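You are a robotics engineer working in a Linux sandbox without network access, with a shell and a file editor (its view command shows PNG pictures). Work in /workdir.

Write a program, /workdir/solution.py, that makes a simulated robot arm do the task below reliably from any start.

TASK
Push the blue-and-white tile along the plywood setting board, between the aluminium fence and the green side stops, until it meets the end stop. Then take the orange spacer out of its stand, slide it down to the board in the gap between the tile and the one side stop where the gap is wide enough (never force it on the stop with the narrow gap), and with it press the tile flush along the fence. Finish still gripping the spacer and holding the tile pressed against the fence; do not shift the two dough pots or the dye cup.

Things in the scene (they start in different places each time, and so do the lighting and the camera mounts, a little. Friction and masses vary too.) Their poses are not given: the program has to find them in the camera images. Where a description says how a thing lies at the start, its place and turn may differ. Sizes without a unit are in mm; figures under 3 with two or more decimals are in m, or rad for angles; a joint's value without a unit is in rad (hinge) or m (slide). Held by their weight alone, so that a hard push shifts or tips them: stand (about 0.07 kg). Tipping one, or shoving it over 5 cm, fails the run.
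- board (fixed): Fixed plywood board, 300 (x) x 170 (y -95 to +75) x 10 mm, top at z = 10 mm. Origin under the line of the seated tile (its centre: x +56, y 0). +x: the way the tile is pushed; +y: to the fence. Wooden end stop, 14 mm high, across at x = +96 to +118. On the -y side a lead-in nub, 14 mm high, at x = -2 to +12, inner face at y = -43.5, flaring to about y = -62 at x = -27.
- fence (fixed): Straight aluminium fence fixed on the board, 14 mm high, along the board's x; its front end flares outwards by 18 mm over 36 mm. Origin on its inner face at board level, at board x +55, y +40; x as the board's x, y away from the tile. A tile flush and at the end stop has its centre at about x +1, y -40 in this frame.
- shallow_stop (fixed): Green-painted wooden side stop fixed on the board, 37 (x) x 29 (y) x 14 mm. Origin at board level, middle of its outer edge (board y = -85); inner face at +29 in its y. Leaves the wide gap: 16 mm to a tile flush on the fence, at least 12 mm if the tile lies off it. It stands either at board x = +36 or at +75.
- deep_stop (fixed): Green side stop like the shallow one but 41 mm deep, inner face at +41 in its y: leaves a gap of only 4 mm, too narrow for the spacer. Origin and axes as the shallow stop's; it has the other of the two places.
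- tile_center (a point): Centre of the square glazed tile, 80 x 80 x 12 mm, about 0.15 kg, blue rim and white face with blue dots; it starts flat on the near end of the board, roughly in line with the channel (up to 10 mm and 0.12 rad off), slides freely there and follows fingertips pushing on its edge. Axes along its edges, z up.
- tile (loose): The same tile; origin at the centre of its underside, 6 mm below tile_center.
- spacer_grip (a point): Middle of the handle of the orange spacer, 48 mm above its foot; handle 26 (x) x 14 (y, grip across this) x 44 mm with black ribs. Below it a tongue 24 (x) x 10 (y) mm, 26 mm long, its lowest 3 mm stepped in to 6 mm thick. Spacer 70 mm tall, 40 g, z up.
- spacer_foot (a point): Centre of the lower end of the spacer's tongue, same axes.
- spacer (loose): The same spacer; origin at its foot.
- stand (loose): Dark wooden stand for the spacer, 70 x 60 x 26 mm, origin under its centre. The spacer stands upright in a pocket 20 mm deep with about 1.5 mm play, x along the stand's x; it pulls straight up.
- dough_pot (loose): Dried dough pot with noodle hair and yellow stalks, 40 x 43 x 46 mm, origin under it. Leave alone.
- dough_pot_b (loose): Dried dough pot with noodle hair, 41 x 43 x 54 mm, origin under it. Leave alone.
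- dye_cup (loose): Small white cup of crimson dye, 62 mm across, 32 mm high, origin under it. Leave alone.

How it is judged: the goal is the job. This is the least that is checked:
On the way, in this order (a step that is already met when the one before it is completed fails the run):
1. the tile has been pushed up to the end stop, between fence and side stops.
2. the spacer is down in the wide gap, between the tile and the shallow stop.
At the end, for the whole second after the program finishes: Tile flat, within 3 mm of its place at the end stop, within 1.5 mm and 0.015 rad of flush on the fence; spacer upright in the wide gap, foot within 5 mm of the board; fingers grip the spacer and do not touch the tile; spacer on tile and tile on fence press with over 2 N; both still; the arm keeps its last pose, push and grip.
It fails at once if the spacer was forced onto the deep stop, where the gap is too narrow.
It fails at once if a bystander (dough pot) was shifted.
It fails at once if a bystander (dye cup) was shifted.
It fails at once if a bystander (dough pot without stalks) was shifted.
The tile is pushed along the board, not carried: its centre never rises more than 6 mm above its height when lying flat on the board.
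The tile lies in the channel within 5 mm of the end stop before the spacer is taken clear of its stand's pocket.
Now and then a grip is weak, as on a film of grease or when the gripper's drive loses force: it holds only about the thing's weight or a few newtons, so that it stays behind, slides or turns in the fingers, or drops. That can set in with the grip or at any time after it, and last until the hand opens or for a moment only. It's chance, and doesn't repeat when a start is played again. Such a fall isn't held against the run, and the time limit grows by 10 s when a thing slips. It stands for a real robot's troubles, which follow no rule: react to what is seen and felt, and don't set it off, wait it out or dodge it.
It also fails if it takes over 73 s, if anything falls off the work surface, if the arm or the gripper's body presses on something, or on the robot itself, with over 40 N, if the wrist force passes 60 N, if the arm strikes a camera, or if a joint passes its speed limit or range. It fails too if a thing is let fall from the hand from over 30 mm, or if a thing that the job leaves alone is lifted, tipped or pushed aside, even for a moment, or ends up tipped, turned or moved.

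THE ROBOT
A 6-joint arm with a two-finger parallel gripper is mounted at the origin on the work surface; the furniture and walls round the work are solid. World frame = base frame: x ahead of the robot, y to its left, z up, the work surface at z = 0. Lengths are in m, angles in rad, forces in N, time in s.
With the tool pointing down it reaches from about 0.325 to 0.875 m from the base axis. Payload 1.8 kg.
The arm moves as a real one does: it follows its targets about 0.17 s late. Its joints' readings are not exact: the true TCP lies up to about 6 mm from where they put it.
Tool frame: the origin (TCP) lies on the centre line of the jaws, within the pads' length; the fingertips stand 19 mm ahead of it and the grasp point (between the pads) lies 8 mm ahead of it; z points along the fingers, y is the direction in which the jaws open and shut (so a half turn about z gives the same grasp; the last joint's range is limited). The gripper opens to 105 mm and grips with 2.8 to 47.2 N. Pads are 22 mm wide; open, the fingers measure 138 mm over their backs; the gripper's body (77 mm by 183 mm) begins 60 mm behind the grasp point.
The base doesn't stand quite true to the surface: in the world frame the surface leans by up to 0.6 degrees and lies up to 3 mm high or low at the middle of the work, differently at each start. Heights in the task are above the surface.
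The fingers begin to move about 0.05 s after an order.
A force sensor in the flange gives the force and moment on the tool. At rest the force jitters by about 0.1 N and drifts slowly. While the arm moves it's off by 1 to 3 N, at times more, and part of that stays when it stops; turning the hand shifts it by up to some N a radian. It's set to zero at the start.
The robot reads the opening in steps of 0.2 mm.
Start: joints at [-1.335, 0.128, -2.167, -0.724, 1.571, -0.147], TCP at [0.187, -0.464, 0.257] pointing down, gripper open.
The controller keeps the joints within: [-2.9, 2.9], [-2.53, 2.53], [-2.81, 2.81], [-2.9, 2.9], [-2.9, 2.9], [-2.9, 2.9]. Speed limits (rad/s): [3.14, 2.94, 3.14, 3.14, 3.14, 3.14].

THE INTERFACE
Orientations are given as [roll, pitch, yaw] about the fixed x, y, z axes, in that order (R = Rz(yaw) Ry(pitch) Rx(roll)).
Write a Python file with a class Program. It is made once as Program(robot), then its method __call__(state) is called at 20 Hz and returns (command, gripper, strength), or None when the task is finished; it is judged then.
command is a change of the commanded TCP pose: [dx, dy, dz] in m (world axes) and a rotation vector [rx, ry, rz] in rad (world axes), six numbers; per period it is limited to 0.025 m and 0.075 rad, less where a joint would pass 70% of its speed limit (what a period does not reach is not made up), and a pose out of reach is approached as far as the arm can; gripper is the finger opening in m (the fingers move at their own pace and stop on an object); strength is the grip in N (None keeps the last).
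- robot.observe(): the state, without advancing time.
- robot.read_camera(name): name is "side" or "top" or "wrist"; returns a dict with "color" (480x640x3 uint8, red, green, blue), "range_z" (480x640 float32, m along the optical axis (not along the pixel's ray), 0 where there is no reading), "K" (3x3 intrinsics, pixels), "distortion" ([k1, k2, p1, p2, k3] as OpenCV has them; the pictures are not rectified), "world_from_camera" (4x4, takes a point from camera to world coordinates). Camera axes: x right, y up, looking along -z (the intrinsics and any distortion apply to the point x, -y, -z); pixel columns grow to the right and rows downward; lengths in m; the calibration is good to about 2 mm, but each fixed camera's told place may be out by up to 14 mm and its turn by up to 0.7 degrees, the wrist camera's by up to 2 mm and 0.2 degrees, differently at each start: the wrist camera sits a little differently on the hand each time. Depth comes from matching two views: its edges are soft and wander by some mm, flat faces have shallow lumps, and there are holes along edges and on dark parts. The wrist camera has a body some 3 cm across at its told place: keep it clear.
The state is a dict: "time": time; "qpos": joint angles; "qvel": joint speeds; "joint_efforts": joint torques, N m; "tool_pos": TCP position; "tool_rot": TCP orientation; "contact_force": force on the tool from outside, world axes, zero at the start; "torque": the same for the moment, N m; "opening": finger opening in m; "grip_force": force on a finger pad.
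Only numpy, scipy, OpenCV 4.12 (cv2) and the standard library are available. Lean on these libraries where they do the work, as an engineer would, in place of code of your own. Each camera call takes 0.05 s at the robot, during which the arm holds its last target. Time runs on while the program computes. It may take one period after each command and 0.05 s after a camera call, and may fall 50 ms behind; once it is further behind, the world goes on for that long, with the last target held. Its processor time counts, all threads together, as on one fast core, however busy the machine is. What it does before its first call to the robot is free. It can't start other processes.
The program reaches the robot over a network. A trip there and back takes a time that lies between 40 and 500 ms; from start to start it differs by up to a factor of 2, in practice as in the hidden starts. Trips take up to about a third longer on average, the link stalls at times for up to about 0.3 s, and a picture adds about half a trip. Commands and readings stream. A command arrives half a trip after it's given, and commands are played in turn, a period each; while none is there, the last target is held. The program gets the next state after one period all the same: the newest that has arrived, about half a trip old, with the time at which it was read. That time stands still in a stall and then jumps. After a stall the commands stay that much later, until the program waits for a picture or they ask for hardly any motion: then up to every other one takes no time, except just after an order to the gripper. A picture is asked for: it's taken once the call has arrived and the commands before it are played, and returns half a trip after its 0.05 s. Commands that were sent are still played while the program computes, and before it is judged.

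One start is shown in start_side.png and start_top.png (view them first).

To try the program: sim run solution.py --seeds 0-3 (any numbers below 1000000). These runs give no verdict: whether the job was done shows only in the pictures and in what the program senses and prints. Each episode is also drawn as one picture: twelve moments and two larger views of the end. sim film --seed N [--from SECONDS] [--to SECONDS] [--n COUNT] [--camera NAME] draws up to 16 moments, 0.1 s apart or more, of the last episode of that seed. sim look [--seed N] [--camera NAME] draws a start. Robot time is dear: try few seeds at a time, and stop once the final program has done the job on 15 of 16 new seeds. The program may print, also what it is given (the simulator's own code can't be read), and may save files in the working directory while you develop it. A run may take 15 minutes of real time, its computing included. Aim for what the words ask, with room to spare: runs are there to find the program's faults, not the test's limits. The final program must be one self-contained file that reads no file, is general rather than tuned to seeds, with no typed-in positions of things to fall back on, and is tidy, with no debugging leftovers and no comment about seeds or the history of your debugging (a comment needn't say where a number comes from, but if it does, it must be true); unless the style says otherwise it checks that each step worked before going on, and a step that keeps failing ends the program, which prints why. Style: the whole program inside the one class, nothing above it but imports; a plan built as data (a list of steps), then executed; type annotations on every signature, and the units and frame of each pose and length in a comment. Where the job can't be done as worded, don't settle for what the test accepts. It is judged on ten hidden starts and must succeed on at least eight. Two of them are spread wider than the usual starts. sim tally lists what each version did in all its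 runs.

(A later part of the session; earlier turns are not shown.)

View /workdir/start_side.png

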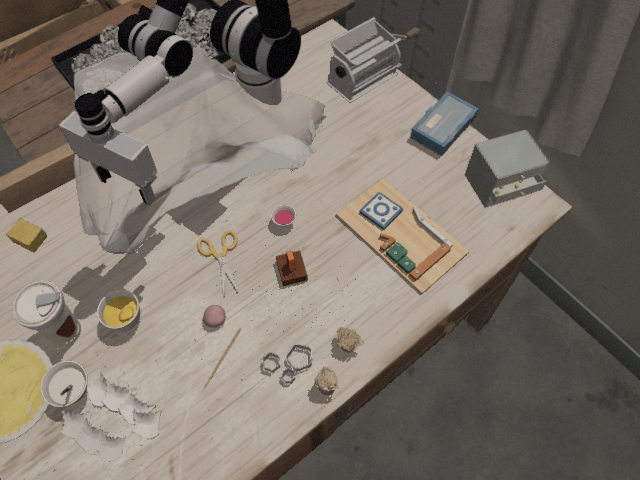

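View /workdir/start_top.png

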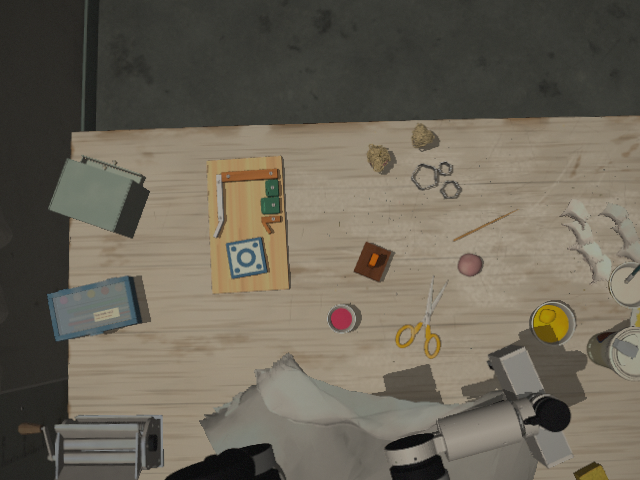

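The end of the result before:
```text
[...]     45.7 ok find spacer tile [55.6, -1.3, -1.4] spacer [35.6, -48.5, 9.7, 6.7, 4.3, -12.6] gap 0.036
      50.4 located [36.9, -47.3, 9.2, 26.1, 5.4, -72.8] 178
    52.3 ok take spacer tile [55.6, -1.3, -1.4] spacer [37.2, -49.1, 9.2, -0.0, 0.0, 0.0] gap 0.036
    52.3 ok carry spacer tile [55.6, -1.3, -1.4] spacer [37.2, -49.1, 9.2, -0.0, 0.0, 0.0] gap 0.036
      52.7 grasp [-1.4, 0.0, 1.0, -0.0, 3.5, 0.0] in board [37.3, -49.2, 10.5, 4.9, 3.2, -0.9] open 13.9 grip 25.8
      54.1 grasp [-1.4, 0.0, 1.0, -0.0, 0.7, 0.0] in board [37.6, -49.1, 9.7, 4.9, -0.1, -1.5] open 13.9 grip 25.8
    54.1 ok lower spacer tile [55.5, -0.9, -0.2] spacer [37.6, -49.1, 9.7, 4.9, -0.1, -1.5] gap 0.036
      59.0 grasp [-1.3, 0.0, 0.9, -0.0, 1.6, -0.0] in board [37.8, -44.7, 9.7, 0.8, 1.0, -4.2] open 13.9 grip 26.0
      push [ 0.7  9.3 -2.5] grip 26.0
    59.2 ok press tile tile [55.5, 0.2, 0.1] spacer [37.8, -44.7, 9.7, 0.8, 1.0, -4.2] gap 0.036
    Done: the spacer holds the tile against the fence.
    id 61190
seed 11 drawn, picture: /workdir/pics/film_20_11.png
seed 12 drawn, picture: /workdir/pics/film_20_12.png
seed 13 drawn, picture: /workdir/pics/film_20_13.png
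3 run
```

View /workdir/pics/film_20_12.png

```bash
cd /workdir; sed -n '/def _lower_spacer/,/# -* cameras/p' solution.py; awk 'length>120{print FILENAME": "FNR": "length}' solution.py
```

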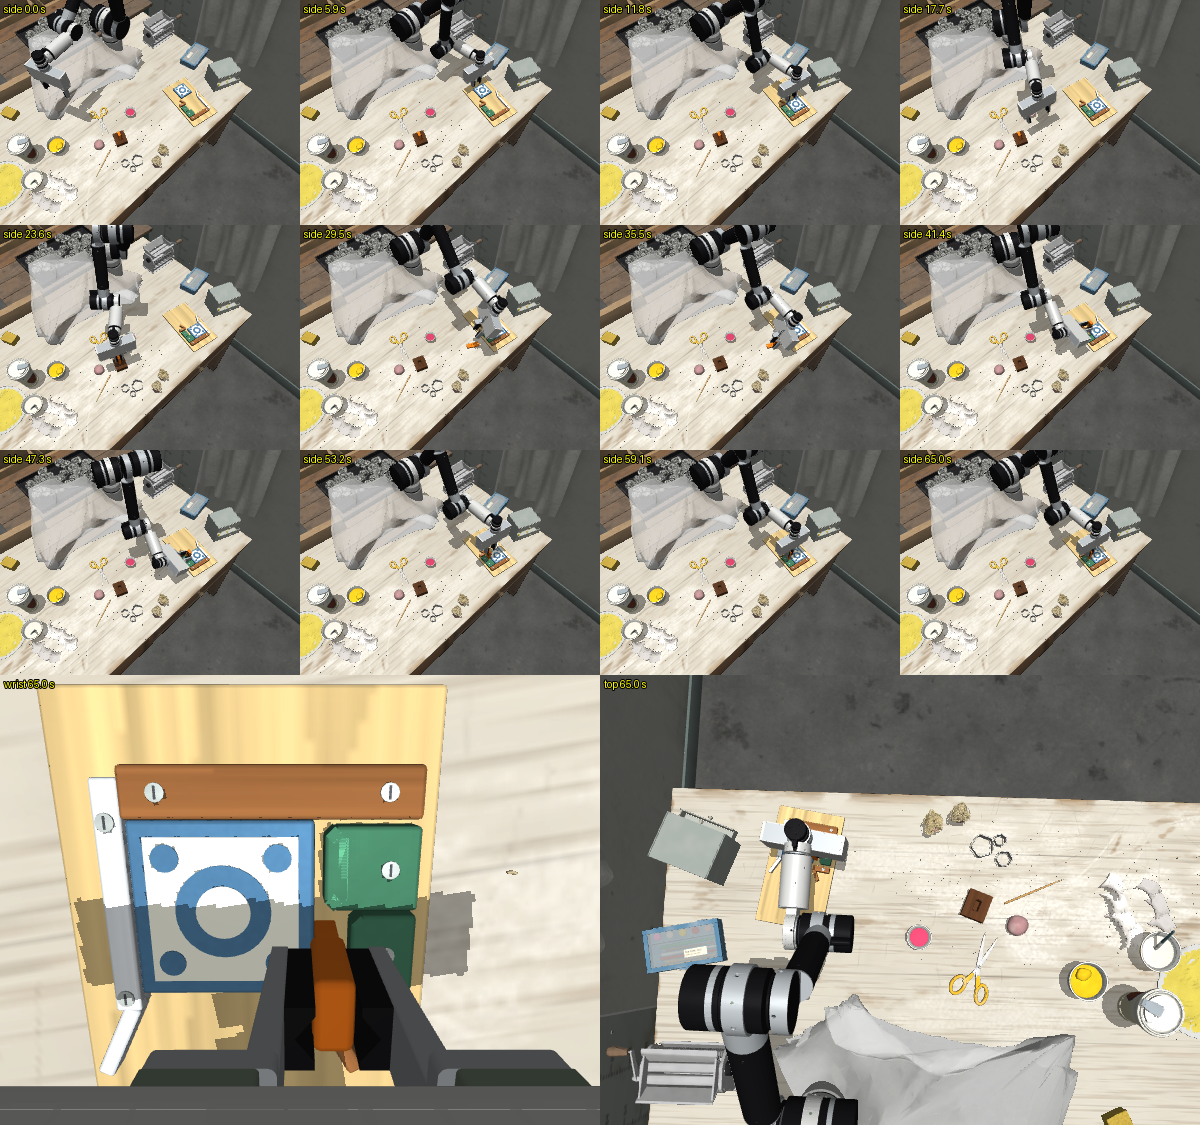

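```text
    def _lower_spacer(self) -> Generator:
        """Centres the tongue's thin end in the wide gap and slides it down until it touches the board."""
        lowest, highest = self.BOARD_TOP + 0.0025, self.STOP_TOP  # foot above the surface, m
        for _ in range(5):
            view = yield from self._look()
            self._track(view)
            self._measure_grasp(view)
            foot = self._local(self.board, self.spacer[:3, 3])  # m, board frame
            centre = self._gap_centre()
            play = max(centre[1] - self.SHALLOW_FACE - self.TONGUE_HALF - 0.0008, 0.0006)  # m
            centred = (np.abs(foot[:2] - centre) < (0.004, play)).all()
            if centred and foot[2] < highest + 0.003 and self._angle(self.board, self.spacer) < 0.025:
                break
            yield from self._move(self._hand_at_gap(np.clip(foot[2], lowest, highest)), speed=0.04, limit=self.JAM)
        else:
            raise self.Fault("the spacer does not line up with the gap")
        self.free_force = yield from self._mean_force()
        height = self._local(self.board, self._held()[:3, 3])[2]  # foot above the surface, m
        touched = ((yield from self._creep((0, 0, -1), self.free_force, height - lowest, force=3.0, speed=0.005))
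                   or (yield from self._creep((0, 0, -1), self.free_force, distance=0.007, force=2.0)))
        overrun = self._hand()[2, 3] - self.aim[2, 3]  # m
        yield from self._send(self._shifted(self.aim, (0, 0, overrun + 0.0003)))
        self._measure_grasp((yield from self._look()))
        if self._local(self.board, self.spacer[:3, 3])[2] > lowest:
            yield from self._move(self._shifted(self.aim, (0, 0, 0.008)), speed=0.03)
            raise self.Fault("the spacer did not reach the board")
        if not touched:
            yield from self._release()
            raise self.Lost("the spacer slides in the fingers; taking it anew")
        yield from self._require_good_grip()

    def _press_tile(self) -> Generator:
        """Presses the tile on the fence, then checks force, grip and poses."""
        for _ in range(24):
            if self._grip_is_weak():
                break
            if (yield from self._creep((0, 1, 0), self.free_force, distance=0.0005, force=self.PRESS)):
                yield from self._wait(2 * self._lag())  # the force builds up after the last command
                break
        view = yield from self._look()
        try:
            self._track(view)
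            self._measure_grasp(view)
            self._check_result((self.free_force - (yield from self._mean_force())) @ self.board[:3, :3])
        except self.Lost:
            raise
        except self.Fault:
            foot = self._local(self.board, self._held()[:3, 3])  # m, board frame
            yield from self._move(self._shifted(self.aim, (0, self._gap_centre()[1] - foot[1], 0)), speed=0.01)
            yield from self._wait(2 * self._lag())
            yield from self._require_good_grip()
            raise

    # ---------------------------------------------------- parts of the steps

    def _check_result(self, force: np.ndarray) -> None:
        """Faults unless the job is done; force is what the spacer exerts, N, board axes."""
        push = force[1] - 0.5 * max(-force[2], 0.0)  # N, less an allowance for the foot's friction
        spacer = np.linalg.inv(self.board) @ self.spacer  # pose, m, board frame
        if self._grip_is_weak() or self.state["opening"] > self.HANDLE_WIDTHS[1] + 0.0015:
            raise self.Fault("the grip has given way")
        if not 0.5 * self.PRESS < push < 3.0 * self.PRESS:
            raise self.Fault(f"the push on the tile is {push:.1f} N")
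        if abs(self.tile[0, 3] - self.SEAT) > 0.0025:
            raise self.Fault("the tile has left the end stop")
        if abs(self.tile[1, 3]) > 0.001 or abs(self.tile[1, 0]) > 0.012:
            raise self.Fault("the tile is not flush on the fence")
        if spacer[2, 3] > self.BOARD_TOP + 0.003 or spacer[2, 2] < np.cos(0.06):
            raise self.Fault("the spacer is not upright and down on the board")

    def _grip_is_weak(self) -> bool:
        return self.state["grip_force"] < 0.5 * self.GRIP

    def _jaw_axis(self) -> int:
        """The axis of the spacer across which it is gripped: 0 for x, 1 for y."""
        return int(np.argmax(np.abs(self.grasp[:2, 1])))

    def _grasp_is_slanted(self) -> bool:
        return self._angle(self.TOP_GRASP, self.grasp) > 0.25

    def _at_gap(self, spacer: np.ndarray) -> bool:
        """Whether a spacer pose (m, world frame) stands in or above the wide gap."""
        foot = self._local(self.board, spacer[:3, 3])
        return self._upright(spacer) and bool(np.linalg.norm(foot[:2] - self._gap_centre()) < 0.008)

    def _require_good_grip(self) -> Generator:
        """Leaves the spacer standing in the gap, to be taken anew, if this grip cannot press."""
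        slid = np.linalg.norm(self.grasp[:3, 3] - self.TOP_GRASP[:3, 3]) > 0.012
        if slid or self._grasp_is_slanted() or self._grip_is_weak():
            yield from self._release()
            raise self.Lost("the grip is not fit for pressing; taking the spacer anew")

    def _release(self) -> Generator:
        """Opens the fingers gently, so that a standing spacer stays upright."""
        self.holding = False
        start = self.state["opening"]  # m
        for extra in (0.001, 0.002, 0.004, 0.008, self.GRASP_MARGIN):
            self.opening = start + extra
            yield from self._wait(self.PERIOD)
        yield from self._await_fingers()

    def _view_spacer(self, height: float) -> Generator:
        """Looks for the spacer from a TCP height (m above the surface) over its last known place."""
        x, y, _ = self._local(self.board, self._apply(self.spacer, self.HANDLE))
        yield from self._travel(self.board @ self._pose((x - 0.010, y, height)) @ self.DOWN)
        view = yield from self._look()
        self._locate_spacer(view)
        # The hand and the soft depth edges round it are no obstacles.
        hand = self._heights(view, self.board) > height - self.FINGERTIP - 0.010
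        clear = cv2.dilate(hand.astype(np.uint8), np.ones((13, 13), np.uint8)) == 0
        self.surroundings = view.points[::5, ::5][clear[::5, ::5]]

    def _reach_spacer(self) -> Generator:
        """Brings the open fingers round the handle, after a last look from just above it."""
        hover = 0.045  # m above the grasp
        for _ in range(4):
            opening = self._plan_top_grasp() if self._upright(self.spacer) else self._plan_slanted_grasp()
            hand = self.spacer @ self.grasp
            turn = self._angle(hand, self.aim)
            if turn < 0.2 and np.linalg.norm((self.aim - hand)[:2, 3]) < 0.007:
                self.opening = opening
                yield from self._move(hand, speed=0.05, limit=self.JAM)
                yield from self._settle()
                return
            height = self._local(self.board, hand[:3, 3])[2]  # m above the surface
            yield from self._rise(height + hover if turn < 0.2 else self.TRAVEL_HEIGHT - 0.020)
            self.opening = opening
            if turn > 0.8:
                yield from self._travel(self._shifted(hand, (0, 0, self.TRAVEL_HEIGHT - height)))
            yield from self._travel(self._shifted(hand, (0, 0, hover)))
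            self._locate_spacer((yield from self._look()))
        raise self.Fault("the spacer does not stay where it was seen")

    def _gap_centre(self) -> np.ndarray:
        """x and y of the middle of the wide gap, m, board frame."""
        tile_edge = self.tile[1, 3] - self.TILE_HALF + self.tile[1, 0] * (self.gap_x - self.tile[0, 3])
        return np.array([self.gap_x, (tile_edge + self.SHALLOW_FACE) / 2])

    def _hand_at_gap(self, height: float) -> np.ndarray:
        """Hand pose that holds the spacer upright mid-gap, its foot a height (m) above the surface."""
        return self.board @ self._pose((*self._gap_centre(), height)) @ self.grasp

    # -------------------------------------------------------- grasp planning

    def _plan_top_grasp(self) -> float:
        """Sets the grasp of a standing spacer and returns the opening (m); closing rights one that leans."""
        local = np.linalg.inv(self.board) @ self.spacer  # pose, m, board frame
        top = self._apply(local, np.array([0, 0, self.SPACER_HEIGHT]))
        pivot = np.array([0, 0, 0.010 if local[2, 2] < np.cos(0.15) else self.SPACER_HEIGHT])  # m, spacer frame
        foot = self._apply(local, pivot) - pivot
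        in_gap = self._at_gap(self.board @ self._pose(foot))
        self.spacer = self.board @ self._pose(foot, 0.0 if in_gap else np.arctan(local[1, 0] / local[0, 0]))
        self.grasp = self.TOP_GRASP
        lean = np.linalg.norm((top - foot)[:2])  # m
        return min(self.HANDLE_WIDTHS[1] + self.GRASP_MARGIN + 2 * lean, self.WIDE_OPENING)

    def _plan_slanted_grasp(self) -> float:
        """Sets the grasp of a fallen spacer and returns the opening (m).

        The hand leans over the spacer's top end, so that leaning the other way stands it
        in the gap. Of the grasps with room at both places, a deep, evenly slanted one is best.
        """
        jaw_axis = int(np.argmin(np.abs(self.spacer[2, :2])))
        opening = self.HANDLE_WIDTHS[jaw_axis] + 0.010
        half = opening / 2 + self.FINGER_THICKNESS
        # Box round both fingers, m, hand frame.
        fingers = np.array([[-self.PAD_HALF, -half, -0.052], [self.PAD_HALF, half, self.FINGERTIP]])
        around = self._local(self.spacer, self.surroundings)  # m, spacer frame
        around = around[self._spacer_distance(around) > 0.0035]
        close = around[np.linalg.norm(around - self.HANDLE, axis=1) < 0.080]
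        raised = self._apply(np.linalg.inv(self.board) @ self.spacer, around)  # m, board frame
        raised = np.r_[raised[(raised[:, 2] > 0.015) & (raised[:, 2] < 0.080)], self.obstacles]
        obstacles = self._apply(self.board, np.unique(np.round(raised / 0.008), axis=0) * 0.008)  # m, world frame
        seated = self.board @ self._pose((*self._gap_centre(), self.BOARD_TOP))
        along = np.eye(3)[2]  # unit vectors, spacer frame
        up = np.eye(3)[1 - jaw_axis] * np.sign(self.spacer[2, 1 - jaw_axis])
        options = []
        for slant, side in product((0.75, 0.6, 0.45, 0.3), (1, -1)):
            ahead, across = -up * np.cos(slant) - along * np.sin(slant), side * np.cross(up, along)
            rotation = Rotation.from_matrix(np.c_[np.cross(across, ahead), across, ahead])
            central = self._rigid(self.HANDLE - self.GRASP_POINT * ahead, rotation)
            turns = [self._pose(), self._pose(yaw=np.pi)]
            rooms = [self._arm_room(seated @ turn @ central, obstacles) for turn in turns]
            arm_room = self._arm_room(self.spacer @ central, obstacles)
            merit = 0.015 * slant - 0.004 * self._angle(self.aim, self.spacer @ central)
            for shift, lift in product((0.0, -0.008, 0.008), np.arange(0.002, 0.017, 0.002)):
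                grasp = self._pose(shift * along + lift * up) @ central
                finger_room = self._box_distance(self._local(grasp, close), fingers).min(initial=1.0)
                room = min(arm_room + lift, max(rooms), 0.025)
                if finger_room > 0.002 and room > 0.004:
                    score = merit + 0.5 * room - lift - 0.2 * abs(shift)
                    options.append((score, turns[int(np.argmax(rooms))], grasp))
        if not options:
            raise self.Fault("there is no room to grip the fallen spacer")
        _, turn, grasp = options[int(np.argmax([option[0] for option in options]))]
        self.spacer, self.grasp = self.spacer @ turn, turn @ grasp
        return opening

    def _arm_room(self, hand: np.ndarray, obstacles: np.ndarray) -> float:
        """Room (m) between hand or last link and the table or obstacle points (m, world frame).

        It is zero for a hand pose that the last joint cannot reach.
        """
        wrist = self._apply(hand, self.WRIST)
        heading = np.arctan2(wrist[1], wrist[0]) - np.arcsin(self.ARM_OFFSET / np.linalg.norm(wrist[:2]))
        pitch, _, twist = Rotation.from_matrix((self._pose(yaw=-heading) @ hand @ self.DOWN)[:3, :3]).as_euler("YXZ")
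        if abs(twist) > 2.7:
            return 0.0
        link = self._rigid(wrist, Rotation.from_euler("ZY", (heading, pitch)))
        rooms = []
        for pose, box in [(link, self.LINK_BOX), *product([hand], self.HAND_BOXES)]:
            corners = self._apply(pose, np.array(list(product(*box.T))))
            rooms.append(self._local(self.board, corners)[:, 2].min())
            rooms.append(self._box_distance(self._local(pose, obstacles), box).min(initial=1.0))
        return min(rooms)

    # ---------------------------------------------------------------- motion

    def _hand(self) -> np.ndarray:
        """Hand pose as the joints report it, m, world frame."""
        return self._rigid(self.state["tool_pos"], Rotation.from_euler("xyz", self.state["tool_rot"]))

    def _held(self) -> np.ndarray:
        """Pose of the gripped spacer once all commands are played, m, world frame."""
        return self.aim @ np.linalg.inv(self.grasp)

    def _lag(self) -> float:
        """Time (s) from a command until the readings show it; a picture takes about one trip."""
        return 0.25 + float(np.median(self.picture_times))

    def _send(self, pose: np.ndarray) -> Generator:
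        """Commands a hand pose (m, world frame) for one period and watches the grip."""
        turn = Rotation.from_matrix(pose[:3, :3] @ self.aim[:3, :3].T).as_rotvec()
        shift = pose[:3, 3] - self.aim[:3, 3]
        if pose is not self.aim:
            self.aim, self.last_motion = pose, self.state["time"]
        yield np.concatenate([shift, turn])
        if self.holding and self.state["opening"] < 0.005:
            self.holding = False
            self.spacer = self._hand() @ np.linalg.inv(self.grasp)
            raise self.Lost("the spacer slipped out of the fingers")

    def _wait(self, seconds: float) -> Generator:
        for _ in range(round(seconds / self.PERIOD)):
            yield from self._send(self.aim)

    def _await_fingers(self) -> Generator:
        """Waits until the last order to the gripper is played and the fingers have stopped."""
        start = self.state["time"]
        stopped = False
        while self.state["time"] < start + (self._lag() + 0.1 if stopped else 2.0):
            before = self.state["opening"]
            yield from self._send(self.aim)
            arrived = abs(self.state["opening"] - self.opening) < 0.002 or self.state["grip_force"] > 0.1
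            stopped = arrived and not self.stalled and abs(self.state["opening"] - before) < 0.0003

    def _settle(self) -> Generator:
        """Waits until the commands are played and the arm is still, for 2 s at most."""
        still = 0
        while self.state["time"] < self.last_motion + (2.0 if still < 2 else self._lag()):
            before = self.state["tool_pos"]
            yield from self._send(self.aim)
            if not self.stalled:
                still = still + 1 if np.linalg.norm(self.state["tool_pos"] - before) < 0.0002 else 0

    def _travel(self, goal: np.ndarray, speed: float = 0.3) -> Generator:
        """Moves through free space to a hand pose (m, world frame), rests, and trims the aim.

        The commanded pose cannot be read, and sticking joints stop a little off it, so it is
        averaged over the resting poses. A large miss means that commands were cut short.
        """
        yield from self._move(goal, speed)
        yield from self._settle()
        miss = np.linalg.inv(self.aim) @ self._hand()  # m, hand frame
        shift, turn = miss[:3, 3], Rotation.from_matrix(miss[:3, :3]).as_rotvec()
        self.trims = 1 if np.linalg.norm(shift) > 0.004 or np.linalg.norm(turn) > 0.02 else self.trims + 1
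        self.aim = self.aim @ self._rigid(shift / self.trims, Rotation.from_rotvec(turn / self.trims))

    def _move(self, goal: np.ndarray, speed: float = 0.3, limit: float = np.inf) -> Generator:
        """Moves the hand straight to a pose (m, world frame) at a mean speed (m/s).

        It backs off and faults if the force changes by more than the limit (N).
        Yaw is not wrapped, which keeps the last joint away from the ends of its range.
        """
        ends = np.array([np.r_[pose[:3, 3], Rotation.from_matrix((pose @ self.DOWN)[:3, :3]).as_euler("xyz")]
                         for pose in (self.aim, goal)])
        change = ends[1] - ends[0]
        length, angle = np.linalg.norm(change[:3]), np.linalg.norm(change[3:])
        duration = max(length / speed, 2.2 * np.sqrt(length), angle / 0.85, self.PERIOD)
        rest = self.state["contact_force"]
        for phase in np.linspace(0, 1, int(np.ceil(duration / self.PERIOD)) + 1)[1:]:
            point = ends[0] + change * phase ** 2 * (3 - 2 * phase)
            yield from self._send(self._rigid(point[:3], Rotation.from_euler("xyz", point[3:])) @ self.DOWN)
            force = np.linalg.norm(self.state["contact_force"] - rest)
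            if force > limit:
                yield from self._send(self._pose(-0.004 * change[:3] / max(length, 1e-6)) @ self._hand())
                yield from self._settle()
                raise self.Fault(f"the hand met an obstacle ({force:.0f} N)")

    def _rise(self, height: float) -> Generator:
        """Lifts the TCP to at least a height (m) above the work surface."""
        missing = height - self._local(self.board, self.aim[:3, 3])[2]
        if missing > 0:
            yield from self._move(self._shifted(self.aim, (0, 0, missing)))

    def _creep(self, direction: Sequence[float], rest: np.ndarray, distance: float, force: float,
               speed: float = 0.002) -> Generator:
        """Creeps up to a distance (m) along a board axis; returns whether a force (N) opposed it.

        rest is the force reading (N, world axes) without contact. The speed (m/s) is low
        because the arm is stiff and its readings come late; it is zero while none arrive.
        """
        axis = self.board[:3, :3] @ direction
        while (rest - self.state["contact_force"]) @ axis < force:
            if distance <= 0:
                return False
            advance = 0.0 if self.stalled else speed * self.PERIOD
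            distance -= advance
            yield from self._send(self._pose(advance * axis) @ self.aim)
        return True

    def _mean_force(self) -> Generator:
        """Holds still for a moment; returns the mean force on the tool, N, world axes."""
        readings = []
        for _ in range(4):
            yield from self._send(self.aim)
            readings.append(self.state["contact_force"])
        return np.mean(readings, axis=0)

    # --------------------------------------------------------------- cameras
solution.py: 855: 123
```

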